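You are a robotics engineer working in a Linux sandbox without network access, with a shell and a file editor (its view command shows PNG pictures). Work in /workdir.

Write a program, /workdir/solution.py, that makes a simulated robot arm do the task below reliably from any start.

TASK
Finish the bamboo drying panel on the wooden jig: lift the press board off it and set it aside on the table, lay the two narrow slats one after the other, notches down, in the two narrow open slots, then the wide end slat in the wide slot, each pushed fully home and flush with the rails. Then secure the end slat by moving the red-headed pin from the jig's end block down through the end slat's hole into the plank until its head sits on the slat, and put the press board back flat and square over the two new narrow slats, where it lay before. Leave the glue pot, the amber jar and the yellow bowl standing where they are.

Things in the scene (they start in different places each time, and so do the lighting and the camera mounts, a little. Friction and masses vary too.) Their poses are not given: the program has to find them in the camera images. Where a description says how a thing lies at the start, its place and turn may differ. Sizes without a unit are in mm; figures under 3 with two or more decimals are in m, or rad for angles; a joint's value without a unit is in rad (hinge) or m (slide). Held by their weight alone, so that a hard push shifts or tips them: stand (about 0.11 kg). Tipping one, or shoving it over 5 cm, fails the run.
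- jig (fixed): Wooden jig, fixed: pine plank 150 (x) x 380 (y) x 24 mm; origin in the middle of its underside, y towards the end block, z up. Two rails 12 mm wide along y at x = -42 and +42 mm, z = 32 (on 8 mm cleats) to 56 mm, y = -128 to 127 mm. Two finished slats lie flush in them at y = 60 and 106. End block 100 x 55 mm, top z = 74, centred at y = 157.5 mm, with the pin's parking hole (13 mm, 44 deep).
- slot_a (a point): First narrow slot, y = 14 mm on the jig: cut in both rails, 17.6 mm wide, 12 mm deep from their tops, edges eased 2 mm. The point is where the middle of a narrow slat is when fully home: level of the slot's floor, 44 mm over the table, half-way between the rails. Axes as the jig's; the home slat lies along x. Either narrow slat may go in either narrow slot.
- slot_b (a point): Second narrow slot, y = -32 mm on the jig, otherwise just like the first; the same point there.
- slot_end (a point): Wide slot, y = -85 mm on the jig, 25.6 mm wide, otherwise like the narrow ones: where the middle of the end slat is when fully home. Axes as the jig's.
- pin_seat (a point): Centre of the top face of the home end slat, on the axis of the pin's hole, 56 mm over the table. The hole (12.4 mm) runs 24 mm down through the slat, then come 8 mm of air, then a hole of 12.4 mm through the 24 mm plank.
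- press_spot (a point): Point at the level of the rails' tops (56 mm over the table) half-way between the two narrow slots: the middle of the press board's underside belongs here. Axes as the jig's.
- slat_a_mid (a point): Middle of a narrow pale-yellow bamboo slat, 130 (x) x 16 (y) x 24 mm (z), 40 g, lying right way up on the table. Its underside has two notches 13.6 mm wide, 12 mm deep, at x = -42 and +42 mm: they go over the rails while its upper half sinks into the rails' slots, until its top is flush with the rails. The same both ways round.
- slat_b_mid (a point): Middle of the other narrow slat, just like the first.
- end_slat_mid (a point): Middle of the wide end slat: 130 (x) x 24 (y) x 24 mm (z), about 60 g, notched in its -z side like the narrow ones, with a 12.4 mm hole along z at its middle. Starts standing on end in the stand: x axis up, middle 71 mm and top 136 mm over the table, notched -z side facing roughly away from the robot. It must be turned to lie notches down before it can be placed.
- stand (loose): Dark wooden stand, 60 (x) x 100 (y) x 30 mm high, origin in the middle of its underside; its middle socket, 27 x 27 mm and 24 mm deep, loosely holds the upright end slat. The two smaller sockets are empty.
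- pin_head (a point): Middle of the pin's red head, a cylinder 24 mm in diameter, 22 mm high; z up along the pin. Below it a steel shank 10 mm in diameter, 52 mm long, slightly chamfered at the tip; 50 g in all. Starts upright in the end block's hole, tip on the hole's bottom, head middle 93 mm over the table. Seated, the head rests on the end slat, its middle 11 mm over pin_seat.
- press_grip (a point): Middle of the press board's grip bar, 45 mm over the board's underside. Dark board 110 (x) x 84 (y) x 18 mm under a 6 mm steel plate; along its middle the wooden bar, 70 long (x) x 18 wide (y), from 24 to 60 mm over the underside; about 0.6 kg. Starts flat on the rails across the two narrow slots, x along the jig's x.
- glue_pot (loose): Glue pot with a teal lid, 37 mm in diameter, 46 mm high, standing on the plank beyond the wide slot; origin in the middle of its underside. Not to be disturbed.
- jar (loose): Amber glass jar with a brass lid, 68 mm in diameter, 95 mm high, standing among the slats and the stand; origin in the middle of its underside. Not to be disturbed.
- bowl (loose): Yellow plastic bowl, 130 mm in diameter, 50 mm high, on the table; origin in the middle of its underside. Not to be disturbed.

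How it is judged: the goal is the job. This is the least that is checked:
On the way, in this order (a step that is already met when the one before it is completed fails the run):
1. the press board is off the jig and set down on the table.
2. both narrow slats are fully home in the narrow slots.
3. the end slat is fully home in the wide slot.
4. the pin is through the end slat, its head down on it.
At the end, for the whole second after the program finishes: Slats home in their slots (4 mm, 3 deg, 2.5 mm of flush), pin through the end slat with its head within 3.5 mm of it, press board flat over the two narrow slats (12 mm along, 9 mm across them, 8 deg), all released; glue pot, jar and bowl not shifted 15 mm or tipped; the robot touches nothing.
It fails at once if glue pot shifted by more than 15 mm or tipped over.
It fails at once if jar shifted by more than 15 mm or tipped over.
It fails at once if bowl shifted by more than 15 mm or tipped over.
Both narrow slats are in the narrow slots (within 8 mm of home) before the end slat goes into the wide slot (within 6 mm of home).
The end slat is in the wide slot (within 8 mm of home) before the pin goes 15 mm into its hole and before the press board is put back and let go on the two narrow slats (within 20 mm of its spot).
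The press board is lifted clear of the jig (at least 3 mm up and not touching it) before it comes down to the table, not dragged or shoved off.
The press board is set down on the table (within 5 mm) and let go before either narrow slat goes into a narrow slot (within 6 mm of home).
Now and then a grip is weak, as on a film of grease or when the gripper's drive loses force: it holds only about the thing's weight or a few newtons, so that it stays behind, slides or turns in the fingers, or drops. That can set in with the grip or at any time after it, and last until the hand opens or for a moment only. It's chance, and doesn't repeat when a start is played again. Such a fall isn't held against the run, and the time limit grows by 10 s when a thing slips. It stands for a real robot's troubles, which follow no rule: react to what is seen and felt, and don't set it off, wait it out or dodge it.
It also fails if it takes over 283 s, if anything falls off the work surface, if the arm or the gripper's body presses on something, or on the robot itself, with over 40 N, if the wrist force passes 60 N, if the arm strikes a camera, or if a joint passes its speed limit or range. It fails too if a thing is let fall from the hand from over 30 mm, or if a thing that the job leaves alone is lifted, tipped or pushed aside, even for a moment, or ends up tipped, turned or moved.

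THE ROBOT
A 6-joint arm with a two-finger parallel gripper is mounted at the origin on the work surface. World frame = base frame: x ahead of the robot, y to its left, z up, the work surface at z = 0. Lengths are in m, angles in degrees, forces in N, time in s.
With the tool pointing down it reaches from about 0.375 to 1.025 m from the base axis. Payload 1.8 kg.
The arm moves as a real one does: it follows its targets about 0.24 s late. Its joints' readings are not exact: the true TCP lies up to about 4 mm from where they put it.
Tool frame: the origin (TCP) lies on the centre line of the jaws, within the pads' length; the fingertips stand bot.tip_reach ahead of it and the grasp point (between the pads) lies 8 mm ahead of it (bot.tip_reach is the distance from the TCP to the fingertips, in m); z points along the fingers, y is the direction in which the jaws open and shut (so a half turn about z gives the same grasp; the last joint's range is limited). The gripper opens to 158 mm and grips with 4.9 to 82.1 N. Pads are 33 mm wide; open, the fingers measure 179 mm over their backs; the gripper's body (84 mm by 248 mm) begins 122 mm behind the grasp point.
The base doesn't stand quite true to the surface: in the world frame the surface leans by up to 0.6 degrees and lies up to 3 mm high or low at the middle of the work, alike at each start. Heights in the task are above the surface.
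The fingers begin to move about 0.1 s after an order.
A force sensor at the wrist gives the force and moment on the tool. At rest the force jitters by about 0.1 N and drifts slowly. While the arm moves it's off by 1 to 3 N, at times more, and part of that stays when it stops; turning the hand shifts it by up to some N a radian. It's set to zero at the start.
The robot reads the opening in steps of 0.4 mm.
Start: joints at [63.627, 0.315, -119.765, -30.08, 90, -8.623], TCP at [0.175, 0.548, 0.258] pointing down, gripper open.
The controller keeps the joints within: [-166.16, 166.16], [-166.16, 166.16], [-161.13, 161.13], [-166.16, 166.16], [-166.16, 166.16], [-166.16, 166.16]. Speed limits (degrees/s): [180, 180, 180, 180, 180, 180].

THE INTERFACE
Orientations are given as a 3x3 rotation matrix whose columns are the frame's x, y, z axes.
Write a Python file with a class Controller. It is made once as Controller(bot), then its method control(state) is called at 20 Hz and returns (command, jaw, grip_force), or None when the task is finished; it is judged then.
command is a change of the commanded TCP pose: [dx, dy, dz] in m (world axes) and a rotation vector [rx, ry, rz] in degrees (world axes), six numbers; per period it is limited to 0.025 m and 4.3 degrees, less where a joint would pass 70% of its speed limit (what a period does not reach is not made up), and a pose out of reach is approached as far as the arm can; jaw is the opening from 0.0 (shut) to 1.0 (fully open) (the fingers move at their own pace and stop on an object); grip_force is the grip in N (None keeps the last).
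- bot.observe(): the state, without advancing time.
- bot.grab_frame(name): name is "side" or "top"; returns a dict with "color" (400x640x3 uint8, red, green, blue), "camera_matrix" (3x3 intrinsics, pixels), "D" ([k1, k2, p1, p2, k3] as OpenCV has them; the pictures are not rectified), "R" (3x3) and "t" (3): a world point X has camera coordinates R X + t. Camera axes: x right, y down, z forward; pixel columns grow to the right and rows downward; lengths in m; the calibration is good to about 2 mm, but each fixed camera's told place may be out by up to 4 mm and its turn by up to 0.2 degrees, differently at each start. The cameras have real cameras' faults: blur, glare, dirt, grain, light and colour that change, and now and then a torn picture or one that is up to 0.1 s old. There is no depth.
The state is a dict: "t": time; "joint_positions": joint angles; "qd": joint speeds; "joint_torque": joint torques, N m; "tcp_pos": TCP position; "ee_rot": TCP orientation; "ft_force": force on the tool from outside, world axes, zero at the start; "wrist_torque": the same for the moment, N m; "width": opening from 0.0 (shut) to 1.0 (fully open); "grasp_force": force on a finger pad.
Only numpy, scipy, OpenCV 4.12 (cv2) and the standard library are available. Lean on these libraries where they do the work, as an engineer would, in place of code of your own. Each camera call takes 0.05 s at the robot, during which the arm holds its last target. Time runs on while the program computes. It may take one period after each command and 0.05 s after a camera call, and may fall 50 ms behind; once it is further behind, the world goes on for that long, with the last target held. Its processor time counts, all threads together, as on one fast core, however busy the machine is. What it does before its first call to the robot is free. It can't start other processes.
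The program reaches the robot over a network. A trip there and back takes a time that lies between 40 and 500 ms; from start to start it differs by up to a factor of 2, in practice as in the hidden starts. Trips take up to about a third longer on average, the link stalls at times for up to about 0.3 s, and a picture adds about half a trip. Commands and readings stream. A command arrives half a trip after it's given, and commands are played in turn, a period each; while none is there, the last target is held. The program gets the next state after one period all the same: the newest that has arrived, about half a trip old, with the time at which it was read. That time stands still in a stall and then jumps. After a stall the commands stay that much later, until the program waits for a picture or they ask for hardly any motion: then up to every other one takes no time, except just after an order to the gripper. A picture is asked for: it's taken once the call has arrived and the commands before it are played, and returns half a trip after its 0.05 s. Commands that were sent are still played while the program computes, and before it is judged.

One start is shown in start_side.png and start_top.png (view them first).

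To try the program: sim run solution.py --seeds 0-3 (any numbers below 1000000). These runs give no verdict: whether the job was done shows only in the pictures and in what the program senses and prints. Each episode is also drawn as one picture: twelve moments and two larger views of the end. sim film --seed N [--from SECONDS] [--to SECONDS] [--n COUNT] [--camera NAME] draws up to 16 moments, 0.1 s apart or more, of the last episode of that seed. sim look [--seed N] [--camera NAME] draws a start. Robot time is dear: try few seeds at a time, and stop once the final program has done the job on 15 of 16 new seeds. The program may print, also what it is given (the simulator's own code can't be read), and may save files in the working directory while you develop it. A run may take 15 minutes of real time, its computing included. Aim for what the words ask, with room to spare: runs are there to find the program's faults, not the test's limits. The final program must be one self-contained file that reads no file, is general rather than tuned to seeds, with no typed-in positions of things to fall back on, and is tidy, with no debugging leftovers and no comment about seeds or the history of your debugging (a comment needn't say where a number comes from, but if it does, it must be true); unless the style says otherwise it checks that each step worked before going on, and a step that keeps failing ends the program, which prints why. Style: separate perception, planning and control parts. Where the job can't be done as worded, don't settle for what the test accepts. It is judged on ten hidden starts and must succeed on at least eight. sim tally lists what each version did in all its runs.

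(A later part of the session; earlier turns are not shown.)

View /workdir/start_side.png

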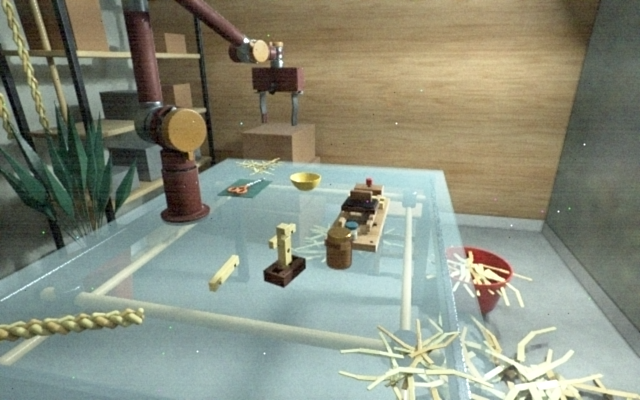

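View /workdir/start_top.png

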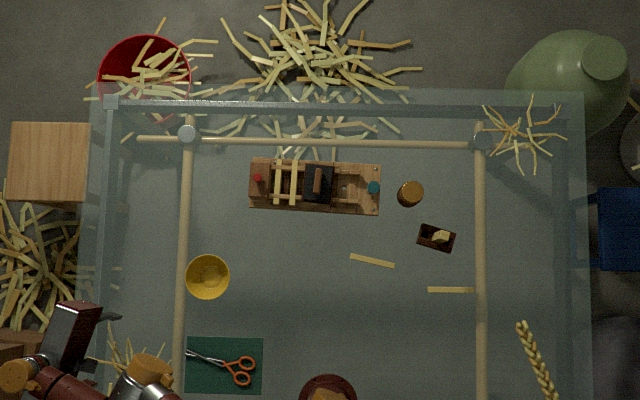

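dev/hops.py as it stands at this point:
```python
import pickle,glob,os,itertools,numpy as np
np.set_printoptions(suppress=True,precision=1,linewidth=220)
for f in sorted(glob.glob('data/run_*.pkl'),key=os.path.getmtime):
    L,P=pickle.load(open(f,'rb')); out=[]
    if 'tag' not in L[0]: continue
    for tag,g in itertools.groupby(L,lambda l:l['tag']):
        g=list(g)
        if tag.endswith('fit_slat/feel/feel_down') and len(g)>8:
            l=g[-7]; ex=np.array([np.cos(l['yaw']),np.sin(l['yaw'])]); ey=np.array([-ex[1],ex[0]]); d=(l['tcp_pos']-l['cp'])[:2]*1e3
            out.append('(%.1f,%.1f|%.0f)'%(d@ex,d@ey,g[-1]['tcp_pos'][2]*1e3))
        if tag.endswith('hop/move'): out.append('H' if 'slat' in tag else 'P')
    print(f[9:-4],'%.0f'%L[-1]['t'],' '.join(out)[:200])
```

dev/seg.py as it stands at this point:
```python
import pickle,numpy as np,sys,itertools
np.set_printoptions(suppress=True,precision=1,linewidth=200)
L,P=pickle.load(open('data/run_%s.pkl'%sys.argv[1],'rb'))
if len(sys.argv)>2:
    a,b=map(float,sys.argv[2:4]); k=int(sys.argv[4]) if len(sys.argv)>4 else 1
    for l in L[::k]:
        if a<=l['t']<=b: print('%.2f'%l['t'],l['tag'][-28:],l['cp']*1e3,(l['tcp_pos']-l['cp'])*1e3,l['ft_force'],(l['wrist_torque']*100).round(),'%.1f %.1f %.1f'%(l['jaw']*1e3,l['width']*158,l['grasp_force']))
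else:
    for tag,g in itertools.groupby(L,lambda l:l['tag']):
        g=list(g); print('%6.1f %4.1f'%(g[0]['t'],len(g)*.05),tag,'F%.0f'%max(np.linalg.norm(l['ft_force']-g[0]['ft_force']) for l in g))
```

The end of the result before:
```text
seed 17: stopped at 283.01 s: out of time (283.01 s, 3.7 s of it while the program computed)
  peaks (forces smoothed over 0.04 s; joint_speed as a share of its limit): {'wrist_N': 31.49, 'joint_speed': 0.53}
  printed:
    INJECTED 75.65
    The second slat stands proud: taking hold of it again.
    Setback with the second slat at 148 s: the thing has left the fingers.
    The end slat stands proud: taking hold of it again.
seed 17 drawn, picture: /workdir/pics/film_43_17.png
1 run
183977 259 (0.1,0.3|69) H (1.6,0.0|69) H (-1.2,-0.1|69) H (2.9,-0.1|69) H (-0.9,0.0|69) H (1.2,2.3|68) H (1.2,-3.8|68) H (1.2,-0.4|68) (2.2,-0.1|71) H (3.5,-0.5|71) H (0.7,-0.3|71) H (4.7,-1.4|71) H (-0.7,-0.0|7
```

```bash
cd /workdir && sed -i 's/\[:200\]/[:900]/' dev/hops.py; python3 dev/hops.py | tail -1; python3 dev/seg.py 183977 108 150 6 | cut -c1-150
```

```bash
cd /workdir && sim film --seed 17 --from 112 --to 148 --n 12 --camera side
```

```text
183977 259 (0.1,0.3|69) H (1.6,0.0|69) H (-1.2,-0.1|69) H (2.9,-0.1|69) H (-0.9,0.0|69) H (1.2,2.3|68) H (1.2,-3.8|68) H (1.2,-0.4|68) (2.2,-0.1|71) H (3.5,-0.5|71) H (0.7,-0.3|71) H (4.7,-1.4|71) H (-0.7,-0.0|71) H (1.8,2.5|71) H (1.7,-1.3|73) H (1.8,2.6|72) H (0.0,0.1|72) H (1.1,0.0|72) H (-1.7,-0.3|71) H (2.2,-0.7|71) H (-1.5,-0.3|71) H (0.7,-0.5|59) (-0.0,-0.0|72) H (-0.1,0.0|72) H (0.6,-0.0|72) H
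108.21 t_slat/take_slat/sink/settle [ 342.  -358.9   24.9] [ 0.1 -0.4  0.5] [0.9 0.2 0.3] [-0.  3.  3.] 32.0 32.1 0.0
108.51 slat/take_slat/grasp/squeeze [ 342.  -358.9   24.9] [-0.1 -0.2  0.1] [0.9 0.  0. ] [-1.  4.  3.] 24.5 32.1 0.0
108.81 slat/take_slat/grasp/squeeze [ 342.  -358.9   24.9] [-0.1 -0.1  0. ] [0.9 0.2 0.2] [-0.  4.  3.] 9.5 27.7 0.0
109.11 take_slat/grasp/squeeze/wait [ 342.  -358.9   24.9] [-0.2 -0.1  0. ] [1.2 0.1 0.2] [-2.  3.  3.] 7.0 15.9 18.0
109.41 slat/travel/lift/move_z/move [ 342.  -358.9   54.9] [ -0.1  -0.1 -29.9] [0.9 0.1 0.1] [-2.  4.  3.] 7.0 15.9 18.0
109.69 slat/travel/lift/move_z/move [ 342.  -358.9  124.9] [ -1.    1.  -95.9] [ 2.  -1.  -1.7] [-1.  3.  2.] 7.0 15.9 18.0
110.01 /fit_slat/travel/lift/settle [ 342.  -358.9  144.7] [ -2.    2.8 -61.6] [ 2.7 -0.7  1.4] [-3. -1.  3.] 7.0 15.9 18.0
110.30 /fit_slat/travel/lift/settle [ 342.  -358.9  144.7] [ -1.4   1.9 -11.9] [0.8 0.8 1.7] [-2.  3.  4.] 7.0 15.9 18.0
110.59 attempt/fit_slat/travel/move [ 358.6 -343.7  144.7] [-17.6 -14.   -2.5] [ 1.1  0.5 -0.4] [-2.  3.  3.] 7.0 15.9 18.0
110.88 attempt/fit_slat/travel/move [ 411.4 -284.7  144.7] [-68.  -72.6  -0.6] [-0.7 -0.3 -0.5] [-11.  12.   3.] 7.0 15.9 18.0
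111.19 attempt/fit_slat/travel/move [ 469.6 -186.6  144.7] [ -92.4 -139.1    1.7] [ 1.6 -2.  -0.5] [-9. 10.  4.] 7.0 15.9 18.0
111.50 attempt/fit_slat/travel/move [504.6 -76.9 144.7] [ -67.6 -173.     3.3] [3.7 0.  0.8] [-6.  6.  6.] 7.0 15.9 18.0
111.81 attempt/fit_slat/travel/move [513.9   3.9 144.7] [ -25.6 -146.1    3.2] [ 3.6 -1.2 -3.9] [2. 3. 9.] 7.0 15.9 18.0
112.10 tempt/fit_slat/travel/settle [514.2  27.2 144.7] [ -3.4 -72.    3.1] [2.  0.7 0.4] [12.  8. 11.] 7.0 15.9 18.0
112.41 tempt/fit_slat/travel/settle [514.2  27.2 144.7] [  0.7 -12.8   2.9] [ 3.4 -1.2  0.3] [15. 11. 12.] 7.0 15.9 18.0
112.71 pt/fit_slat/sink/move_z/move [514.2  27.2 139.2] [ 0.3 -1.9  6.7] [ 2.9 -1.9 -0.3] [ 5. 11. 12.] 7.0 15.9 18.0
113.01 pt/fit_slat/sink/move_z/move [514.2  27.2  92.2] [ 0.1 -0.2 52.3] [ 2.7 -1.   0.3] [ 4. 11. 13.] 7.0 15.9 18.0
113.29 attempt/fit_slat/sink/settle [514.2  27.2  86.7] [ 2.8 -0.3 34.2] [ 2.4 -2.3 -0.7] [ 3. 13. 12.] 7.0 15.9 18.0
113.61 attempt/fit_slat/sink/settle [514.2  27.2  86.7] [ 1.3 -0.1  3.3] [ 2.9 -0.8 -0.1] [ 3.  9. 11.] 7.0 15.9 18.0
113.90 attempt/fit_slat/sink/settle [514.2  27.2  86.7] [ 0.6 -0.   0.9] [ 3.2 -1.4 -0.2] [ 3. 11. 13.] 7.0 15.9 18.0
114.20 empt/fit_slat/feel/feel_down [514.2  27.2  86.3] [0.1 0.  0.6] [ 3.  -1.5 -0.1] [ 3. 12. 12.] 7.0 15.9 18.0
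114.48 empt/fit_slat/feel/feel_down [514.2  27.2  83.9] [0.  0.  2.9] [ 3.1 -1.4 -0.2] [ 3. 13. 13.] 7.0 15.9 18.0
114.80 empt/fit_slat/feel/feel_down [514.2  27.2  81.5] [-0.   0.   3.7] [ 3.  -1.4  0.1] [ 2. 11. 12.] 7.0 15.9 18.0
115.10 empt/fit_slat/feel/feel_down [514.2  27.2  79.5] [ 0.7 -0.4  4. ] [ 2.4 -1.8  2. ] [-18.  13.  15.] 7.0 15.9 18.0
115.39 empt/fit_slat/feel/feel_down [514.2  27.2  77.9] [ 1.8 -0.4  3.9] [ 7.5 -2.2  0.2] [ -20. -123.    6.] 7.0 15.9 18.0
115.70 empt/fit_slat/feel/feel_down [514.2  27.2  76.3] [ 2.  -0.4  4. ] [ 8.8 -2.5  1.3] [ -23. -154.    8.] 7.0 15.9 18.0
116.00 empt/fit_slat/feel/feel_down [514.2  27.2  74.7] [ 2.1 -0.3  3.9] [ 8.8 -1.8  1.2] [ -16. -158.    7.] 7.0 15.9 18.0
116.31 empt/fit_slat/feel/feel_down [514.2  27.2  73.1] [ 2.1 -0.3  3.9] [ 9.  -2.3  1. ] [ -15. -158.    8.] 7.0 15.9 18.0
116.61 empt/fit_slat/feel/feel_down [514.2  27.2  71.5] [ 2.2 -0.3  3.8] [ 9.  -2.   0.9] [ -15. -160.    7.] 7.0 15.9 18.0
116.91 empt/fit_slat/feel/feel_down [514.2  27.2  69.9] [ 2.2 -0.3  4. ] [ 8.9 -2.1  1. ] [ -16. -157.    8.] 7.0 15.9 18.0
117.18 empt/fit_slat/feel/feel_down [514.2  27.2  68.3] [ 2.2 -0.3  4.1] [ 7.6 -1.7  3.4] [  -9. -108.    9.] 7.0 15.9 18.0
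117.51 attempt/fit_slat/hop/settle [514.2  27.2  76.3] [ 2.2 -1.1 -5.1] [ 2.1 -3.6 12.8] [-44.  25.  34.] 7.0 15.9 18.0
117.79 attempt/fit_slat/hop/settle [514.2  27.2  76.3] [ 1.8 -2.5 -6.5] [ 9.1 -6.2  0.6] [-133. -162.   -6.] 7.0 15.9 18.0
118.11 attempt/fit_slat/hop/move [513.9  27.2  75.7] [ 2.4 -0.2 -1. ] [15.1 -2.  -2.7] [ -14. -334.    4.] 7.0 15.9 18.0
118.41 attempt/fit_slat/hop/settle [512.8  27.3  73.8] [ 3.4 -0.3  1.4] [15.8 -2.1 -2.9] [ -14. -349.    4.] 7.0 15.9 18.0
118.70 attempt/fit_slat/hop/settle [512.8  27.3  73.8] [ 3.4 -0.3  1.5] [15.8 -2.1 -2.7] [ -14. -348.    4.] 7.0 15.9 18.0
119.01 attempt/fit_slat/hop/settle [512.8  27.3  73.8] [ 3.4 -0.3  1.4] [15.8 -2.2 -2.8] [ -14. -349.    4.] 7.0 15.9 18.0
119.31 empt/fit_slat/feel/feel_down [512.8  27.3  73. ] [ 3.4 -0.3  2.3] [15.3 -2.  -2.9] [ -14. -334.    4.] 7.0 15.9 18.0
119.61 empt/fit_slat/feel/feel_down [512.8  27.3  71.4] [ 3.4 -0.3  3.9] [15.2 -2.1 -2.8] [ -14. -333.    4.] 7.0 15.9 18.0
119.76 empt/fit_slat/feel/feel_down [512.8  27.3  71.4] [ 3.5 -0.3  3.8] [11.4 -2.   1.6] [  -5. -218.    7.] 7.0 15.9 18.0
120.18 empt/fit_slat/feel/feel_down [512.8  27.3  69.8] [ 3.4 -0.5  4. ] [11.4 -2.4  1.5] [ -18. -230.    7.] 7.0 15.9 18.0
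120.50 empt/fit_slat/feel/feel_down [512.8  27.3  68.6] [ 3.5 -0.6  4. ] [11.4 -2.4  1.4] [ -22. -224.    9.] 7.0 15.9 18.0
120.78 empt/fit_slat/feel/feel_down [512.8  27.3  68.2] [ 3.5 -0.9  3.8] [10.1 -3.1  3.9] [ -35. -182.   15.] 7.0 15.9 18.0
121.10 attempt/fit_slat/hop/settle [512.8  27.3  76.2] [ 3.5 -1.4 -5. ] [ 6.3 -3.9  9.3] [-55. -82.  28.] 7.0 15.9 18.0
121.40 attempt/fit_slat/hop/settle [512.8  27.3  76.2] [ 3.2 -2.3 -5.8] [13.  -5.9 -2.7] [-117. -266.   20.] 7.0 15.9 18.0
121.70 attempt/fit_slat/hop/settle [512.8  27.3  76.2] [ 3.3 -0.2 -0.7] [17.6 -2.2 -3.3] [ -14. -397.    3.] 7.0 15.9 18.0
121.98 attempt/fit_slat/hop/settle [515.6  27.1  73.7] [0.5 0.  2.3] [18.  -2.1 -3.2] [ -16. -411.    2.] 7.0 15.9 18.0
122.29 attempt/fit_slat/hop/settle [515.6  27.1  73.7] [ 0.6 -0.1  1.9] [12.5 -1.4  1.6] [ -11. -252.    6.] 7.0 15.9 18.0
122.59 attempt/fit_slat/hop/settle [515.6  27.1  73.7] [ 0.7 -0.3  0.9] [11.7 -2.2  1.7] [ -20. -237.    7.] 7.0 15.9 18.0
122.91 empt/fit_slat/feel/feel_down [515.6  27.1  73.3] [ 0.7 -0.3  1.3] [11.6 -2.   1.6] [ -21. -237.    6.] 7.0 15.9 18.0
123.19 empt/fit_slat/feel/feel_down [515.6  27.1  70.9] [ 0.7 -0.3  3.6] [11.6 -2.2  1.7] [ -20. -235.    6.] 7.0 15.9 18.0
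123.50 empt/fit_slat/feel/feel_down [515.6  27.1  68.9] [ 0.7 -0.4  4.1] [13.3 -2.2  1.7] [ -29. -277.    5.] 7.0 15.9 18.0
123.81 attempt/fit_slat/hop/settle [515.6  27.1  76.3] [ 0.7 -1.  -5. ] [ 5.5 -3.3 11.4] [-45. -66.  29.] 7.0 15.9 18.0
124.09 attempt/fit_slat/hop/settle [515.6  27.1  76.3] [ 0.3 -2.5 -7. ] [ 8.2 -6.5  3.7] [-138. -151.  -12.] 7.0 15.9 18.0
124.41 attempt/fit_slat/hop/settle [515.6  27.1  76.3] [ 0.6 -0.3 -2.7] [14.4 -2.5 -2.6] [ -28. -319.    4.] 7.0 15.9 18.0
124.70 attempt/fit_slat/hop/settle [511.4  27.4  73.8] [ 4.7 -0.5  0.5] [15.  -2.2 -3.1] [ -20. -326.    4.] 7.0 15.9 18.0
125.01 attempt/fit_slat/hop/settle [511.4  27.4  73.8] [ 4.7 -0.5  0.6] [17.3 -2.6 -2.8] [ -26. -392.    4.] 7.0 15.9 18.0
125.31 attempt/fit_slat/hop/settle [511.4  27.4  73.8] [ 4.6 -0.5  0.7] [18.  -2.3 -3. ] [ -26. -415.    4.] 7.0 15.9 18.0
125.60 attempt/fit_slat/hop/settle [511.4  27.4  73.8] [ 4.6 -0.5  0.7] [18.4 -2.5 -3.4] [ -27. -422.    3.] 7.0 15.9 18.0
125.90 empt/fit_slat/feel/feel_down [511.4  27.4  71.4] [ 4.6 -0.5  3.1] [18.4 -2.5 -3.6] [ -28. -422.    3.] 7.0 15.9 18.0
126.21 empt/fit_slat/feel/feel_down [511.4  27.4  70.6] [ 4.6 -0.5  4. ] [16.7 -2.3 -3.2] [ -24. -373.    3.] 7.0 15.9 18.0
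126.51 empt/fit_slat/feel/feel_down [511.4  27.4  69.8] [ 4.6 -0.6  4.1] [13.3 -2.1  1.7] [ -20. -274.    5.] 7.0 15.9 18.0
126.80 empt/fit_slat/feel/feel_down [511.4  27.4  69.4] [ 4.6 -0.6  4.1] [13.  -2.4  1.7] [ -24. -270.    6.] 7.0 15.9 18.0
127.10 empt/fit_slat/feel/feel_down [511.4  27.4  69. ] [ 4.6 -0.7  4. ] [12.6 -2.3  2.2] [ -27. -258.    8.] 7.0 15.9 18.0
127.40 empt/fit_slat/feel/feel_down [511.4  27.4  68.6] [ 4.6 -0.9  3.8] [11.6 -2.6  3.8] [ -37. -229.   12.] 7.0 15.9 18.0
127.70 empt/fit_slat/feel/feel_down [511.4  27.4  68.2] [ 4.6 -1.2  3.8] [11.2 -3.2  4.9] [ -48. -210.   17.] 7.0 15.9 18.0
128.00 empt/fit_slat/feel/feel_down [511.4  27.4  67.8] [ 4.6 -1.4  3.8] [10.9 -4.   5.4] [ -62. -195.   20.] 7.0 15.9 18.0
128.30 empt/fit_slat/feel/feel_down [511.4  27.4  67.4] [ 4.6 -1.7  3.8] [10.3 -4.5  6. ] [ -75. -178.   22.] 7.0 15.9 18.0
128.59 empt/fit_slat/feel/feel_down [511.4  27.4  67. ] [ 4.6 -2.   3.9] [ 9.7 -4.8  7.2] [ -88. -156.   24.] 7.0 15.9 18.0
128.90 attempt/fit_slat/hop/settle [511.4  27.4  75.9] [ 4.5 -2.1 -5.2] [ 9.6 -4.8  7.6] [ -96. -149.   23.] 7.0 15.9 18.0
129.19 attempt/fit_slat/hop/settle [511.4  27.4  75.9] [ 4.1 -2.2 -1.8] [18.2 -6.1 -4.4] [-117. -403.   22.] 7.0 15.9 18.0
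129.57 attempt/fit_slat/hop/settle [511.4  27.4  75.9] [ 3.7 -2.2  0.2] [18.6 -6.1 -3.8] [-128. -419.   21.] 7.0 15.9 18.0
129.86 attempt/fit_slat/hop/settle [511.4  27.4  75.9] [ 3.6 -2.2  0.2] [18.6 -6.2 -3.9] [-130. -421.   22.] 7.0 15.9 18.0
130.16 attempt/fit_slat/hop/settle [517.   27.   73.4] [-1.9 -1.8  2.7] [18.6 -6.  -3.9] [-130. -422.   22.] 7.0 15.9 18.0
130.47 attempt/fit_slat/hop/settle [517.   27.   73.4] [-1.3 -1.8  1.2] [ 8.9 -5.8  1.3] [-103. -155.   16.] 7.0 15.9 18.0
130.76 attempt/fit_slat/hop/settle [517.   27.   73.4] [-0.7  0.  -0. ] [ 8.7 -1.9  0.8] [ -11. -145.   10.] 7.0 15.9 18.0
131.07 attempt/fit_slat/hop/settle [517.   27.   73.4] [-0.7  0.  -0.1] [ 8.5 -1.9  0.8] [ -11. -139.    8.] 7.0 15.9 18.0
131.36 empt/fit_slat/feel/feel_down [517.   27.   71.4] [-0.7  0.   1.9] [ 8.5 -2.   1. ] [ -10. -137.    9.] 7.0 15.9 18.0
131.66 empt/fit_slat/feel/feel_down [517.  27.  69.] [-0.7  0.   3.5] [ 8.7 -1.8  4.5] [  -9. -125.    9.] 7.0 15.9 18.0
131.95 attempt/fit_slat/hop/settle [517.   27.   76.3] [-0.7 -1.1 -5.3] [ 1.7 -3.7 15.8] [-58.  37.  39.] 7.0 15.9 18.0
132.26 attempt/fit_slat/hop/settle [517.   27.   76.3] [-1.3 -2.1 -6.6] [11.4 -6.6 -2.3] [-125. -224.   16.] 7.0 15.9 18.0
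132.57 attempt/fit_slat/hop/settle [517.   27.   76.3] [-1.  -0.4 -3.2] [12.  -3.  -2.1] [ -37. -241.    7.] 7.0 15.9 18.0
132.87 attempt/fit_slat/hop/settle [514.   24.2  73.8] [ 2.   2.5 -0.5] [12.3 -2.9 -2.2] [ -33. -250.    6.] 7.0 15.9 18.0
133.16 attempt/fit_slat/hop/settle [514.   24.2  73.8] [ 2.   2.5 -0.5] [12.5 -2.9 -2.5] [ -34. -251.    6.] 7.0 15.9 18.0
133.46 attempt/fit_slat/hop/settle [514.   24.2  73.8] [ 1.9  2.5 -0.4] [13.8 -2.8 -2.5] [ -33. -284.    2.] 7.0 15.9 18.0
133.77 attempt/fit_slat/hop/settle [514.   24.2  73.8] [ 1.9  2.5 -0.4] [13.8 -2.7 -2.6] [ -33. -286.    2.] 7.0 15.9 18.0
134.07 empt/fit_slat/feel/feel_down [514.   24.2  71.8] [1.9 2.5 1.6] [13.8 -2.9 -2.4] [ -33. -286.    2.] 7.0 15.9 18.0
134.35 empt/fit_slat/feel/feel_down [514.   24.2  69.4] [1.9 2.6 4.1] [12.7 -2.8 -2.3] [ -29. -255.    6.] 7.0 15.9 18.0
134.64 empt/fit_slat/feel/feel_down [514.   24.2  68.2] [2.  2.2 4.1] [ 8.5 -2.9  3.6] [ -40. -131.   17.] 7.0 15.9 18.0
134.95 attempt/fit_slat/hop/settle [514.   24.2  76. ] [ 2.   1.3 -5. ] [ 5.9 -4.6  8.3] [-78. -34.  22.] 7.0 15.9 18.0
135.26 attempt/fit_slat/hop/settle [514.   24.2  76. ] [ 1.8  0.7 -6.6] [ 7.4 -5.9  3.6] [-121. -121.   -1.] 7.0 15.9 18.0
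135.57 attempt/fit_slat/hop/settle [514.   24.2  76. ] [ 1.9  2.8 -1.8] [15.1 -2.5 -2.6] [ -28. -329.    5.] 7.0 15.9 18.0
135.86 attempt/fit_slat/hop/settle [514.   24.2  76. ] [ 1.8  2.8 -1.1] [15.8 -2.5 -3.1] [ -24. -349.    6.] 7.0 15.9 18.0
136.17 attempt/fit_slat/hop/move [514.1  25.1  75.6] [ 1.8  1.9 -0.6] [15.9 -2.5 -3.2] [ -24. -350.    6.] 7.0 15.9 18.0
136.47 attempt/fit_slat/hop/settle [514.5  30.2  73.5] [ 1.4 -3.2  1.5] [16.  -2.5 -3.2] [ -24. -351.    6.] 7.0 15.9 18.0
136.75 attempt/fit_slat/hop/settle [514.5  30.2  73.5] [ 1.4 -2.9  1.7] [15.1 -4.8 -1. ] [ -90. -324.    5.] 7.0 15.9 18.0
137.07 attempt/fit_slat/hop/settle [514.5  30.2  73.5] [ 1.5 -1.9  1.5] [15.1 -4.5  0.9] [ -84. -328.    5.] 7.0 15.9 18.0
137.36 attempt/fit_slat/hop/settle [514.5  30.2  73.5] [ 1.5 -1.8  1.4] [15.1 -4.6  1. ] [ -84. -331.    4.] 7.0 15.9 18.0
137.67 empt/fit_slat/feel/feel_down [514.5  30.2  71.1] [ 1.5 -1.8  3.8] [15.1 -4.5  0.9] [ -83. -330.    5.] 7.0 15.9 18.0
137.96 empt/fit_slat/feel/feel_down [514.5  30.2  69.9] [ 1.6 -1.   3.9] [14.1 -3.4  1.5] [ -44. -297.    7.] 7.0 15.9 18.0
138.27 attempt/fit_slat/hop/settle [514.5  30.2  77.9] [ 1.7 -0.9 -5.5] [ 9.2 -2.8  8.8] [ -28. -128.   11.] 7.0 15.9 18.0
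138.57 attempt/fit_slat/hop/settle [514.5  30.2  77.9] [ 1.7 -0.6 -5. ] [15.8 -2.7 -3. ] [ -28. -349.    5.] 7.0 15.9 18.0
138.86 attempt/fit_slat/hop/move [514.3  28.   76. ] [1.8 2.  0.4] [16.6 -2.  -2.9] [ -18. -372.    4.] 7.0 15.9 18.0
139.16 attempt/fit_slat/hop/settle [514.2  27.2  75.4] [1.9 2.7 1.3] [16.5 -2.1 -3. ] [ -17. -372.    5.] 7.0 15.9 18.0
139.47 attempt/fit_slat/hop/settle [514.2  27.2  75.4] [1.9 2.7 1.3] [16.3 -2.  -2.5] [ -17. -366.   -2.] 7.0 15.9 18.0
139.75 attempt/fit_slat/hop/settle [514.2  27.2  75.4] [1.9 2.7 1.3] [16.3 -2.2 -2.3] [ -17. -362.   -3.] 7.0 15.9 18.0
140.06 empt/fit_slat/feel/feel_down [514.2  27.2  74.2] [1.9 2.7 2.5] [16.3 -2.1 -2.2] [ -17. -361.   -3.] 7.0 15.9 18.0
140.36 empt/fit_slat/feel/feel_down [514.2  27.2  72.6] [1.9 2.7 4. ] [13.7 -2.4  1. ] [ -14. -293.    2.] 7.0 15.9 18.0
140.65 empt/fit_slat/feel/feel_down [514.2  27.2  71. ] [1.9 2.5 3.8] [12.2 -2.3  1.5] [ -22. -248.    7.] 7.0 15.9 18.0
140.96 empt/fit_slat/feel/feel_down [514.2  27.2  69.4] [2.  2.5 3.9] [11.1 -2.   1.6] [ -20. -225.    7.] 7.0 15.9 18.0
141.26 empt/fit_slat/feel/feel_down [514.2  27.2  67.8] [2.  2.5 3.9] [ 9.5 -2.   3.1] [ -14. -162.    7.] 7.0 15.9 18.0
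141.56 ud/release/set_jaw/await_jaw [514.2  27.2  73.6] [ 2.5  2.5 -2.1] [-1.9 -1.5 20.8] [ 14. 153.  13.] 23.9 15.9 18.0
141.87 ud/release/set_jaw/await_jaw [514.2  27.2  73.6] [ 1.   2.6 -2.5] [ 5.6 -1.4  1.6] [  2. -13.  12.] 23.9 18.1 0.0
142.17 lat/stands_proud/sink/settle [514.2  27.2  79.7] [-2.6  2.2 -8.6] [ 2.6 -1.6  0. ] [-0. 12. 12.] 23.9 24.0 0.0
142.45 lat/stands_proud/sink/settle [514.2  27.2  79.7] [-2.   0.4 -4.2] [ 2.5 -0.9 -0.4] [-0. 15. 12.] 23.9 24.0 0.1
142.76 lat/stands_proud/sink/settle [514.2  27.2  79.7] [-0.3  0.1 -0.3] [ 3.1 -1.6 -0. ] [ 4. 12. 13.] 23.9 24.0 0.0
143.07 it_slat/stands_proud/squeeze [514.2  27.2  79.7] [-0.1  0.  -0.1] [ 2.9 -1.5 -0.1] [ 4. 10. 12.] 0.0 24.0 0.0
143.36 at/stands_proud/squeeze/wait [514.2  27.2  79.7] [ 0.2 -1.   0.2] [ 2.5 -3.1  1.2] [-50.  26.   8.] 0.0 6.3 4.6
143.66 at/release/set_jaw/await_jaw [514.2  27.2  79.7] [ 0.2 -0.9  0.3] [ 2.4 -3.   1.5] [-46.  28.   9.] 14.3 6.3 4.7
143.97 pt/fit_slat/sink/move_z/move [514.2  27.2  72.9] [0.1 0.2 7. ] [ 2.6 -0.6  0.3] [11. 14. 12.] 14.3 14.0 0.0
144.26 attempt/fit_slat/sink/settle [514.2  27.2  71.7] [0.2 0.1 8.1] [ 2.8 -1.2  0.8] [ 5. 13. 12.] 14.3 14.4 0.0
144.57 attempt/fit_slat/sink/settle [514.2  27.2  71.7] [ 2.2 -0.9  3.1] [-4.4 -2.3 12. ] [-18. 220.   9.] 14.3 14.4 5.2
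144.87 attempt/fit_slat/sink/settle [514.2  27.2  71.7] [ 2.3 -0.9  2.8] [-8.3 -1.9 17.8] [ -8. 325.  10.] 14.3 14.4 8.1
145.14 attempt/fit_slat/sink/settle [514.2  27.2  71.7] [ 2.3 -0.9  2.8] [-8.4 -1.9 18.1] [ -8. 331.  10.] 14.3 14.4 8.2
145.47 attempt/fit_slat/sink/settle [514.2  27.2  71.7] [ 2.3 -0.9  2.8] [-8.4 -1.9 18.1] [ -7. 333.  10.] 14.3 14.4 8.2
145.77 attempt/fit_slat/sink/settle [514.2  27.2  71.7] [ 2.3 -0.9  2.8] [-8.4 -1.9 18.1] [ -8. 332.  10.] 14.3 14.4 8.2
146.07 tempt/fit_slat/grasp/squeeze [514.2  27.2  71.7] [ 2.3 -0.9  2.8] [-8.4 -2.  18. ] [ -8. 333.  10.] 11.8 14.4 8.2
146.36 /fit_slat/grasp/squeeze/wait [514.2  27.2  71.7] [ 2.3 -0.9  2.8] [-9.7 -1.9 20. ] [ -5. 368.   0.] 6.8 14.0 19.4
146.67 attempt/fit_slat/hop/move [514.2  27.2  74.2] [ 2.3 -0.9  0.3] [-9.  -1.8 18.7] [ -5. 349.   3.] 6.8 14.0 19.3
146.97 attempt/fit_slat/hop/settle [514.2  27.2  74.2] [ 2.3 -0.9  0.5] [-4.9 -2.  10.8] [-16. 229.   0.] 6.8 13.7 16.4
147.25 attempt/fit_slat/hop/settle [514.2  27.2  74.2] [ 2.3 -0.9  0.5] [-5.  -2.1 11.3] [-15. 234.   1.] 6.8 13.7 16.6
147.57 attempt/fit_slat/hop/settle [514.2  27.2  74.2] [ 2.3 -0.9  0.5] [-5.1 -2.  11.1] [-15. 234.   0.] 6.8 13.7 16.6
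147.87 attempt/fit_slat/hop/settle [514.2  27.2  79.6] [ 2.3 -0.9 -5. ] [-5.  -2.1 11.2] [-15. 234.   1.] 6.8 13.7 16.6
148.16 attempt/wait [514.2  27.2  79.6] [ 2.1 -1.3 -3.4] [ 3.  -3.8  1.7] [-55.  -2.   5.] 6.8 11.8 13.4
148.47 attempt/wait [514.2  27.2  79.6] [ 0.5 -0.9 -0.3] [ 4.1 -3.4  1. ] [-55. -28.   8.] 6.8 7.4 9.7
148.77 pt/release/set_jaw/await_jaw [514.2  27.2  79.6] [ 0.5 -0.7  0.3] [ 5.  -4.1  1.1] [-69. -49.   9.] 15.0 7.0 6.1
149.06 look/travel/lift/move_z/move [514.2  27.2  81. ] [-1.1  1.6 -2.2] [ 2.7 -1.2 -0.9] [ 6. 15. 12.] 15.0 14.0 0.0
149.36 look/travel/lift/move_z/move [514.2  27.2 135.5] [ -0.8   1.5 -56.6] [ 3.2 -1.1  0. ] [ 2.  9. 13.] 15.0 15.1 0.0
149.66 look/travel/lift/move_z/move [514.2  27.2 199.1] [  -4.     1.6 -100.3] [ 3.4 -2.  -0.4] [ 2.  9. 11.] 15.0 15.1 0.0
149.96 empt/look/travel/lift/settle [514.2  27.2 204.5] [ -1.4   1.4 -39.7] [ 3.9 -2.1  0.4] [ 2. 10. 12.] 15.0 15.1 0.0
```

```text
picture: /workdir/pics/part_1_17.png
```

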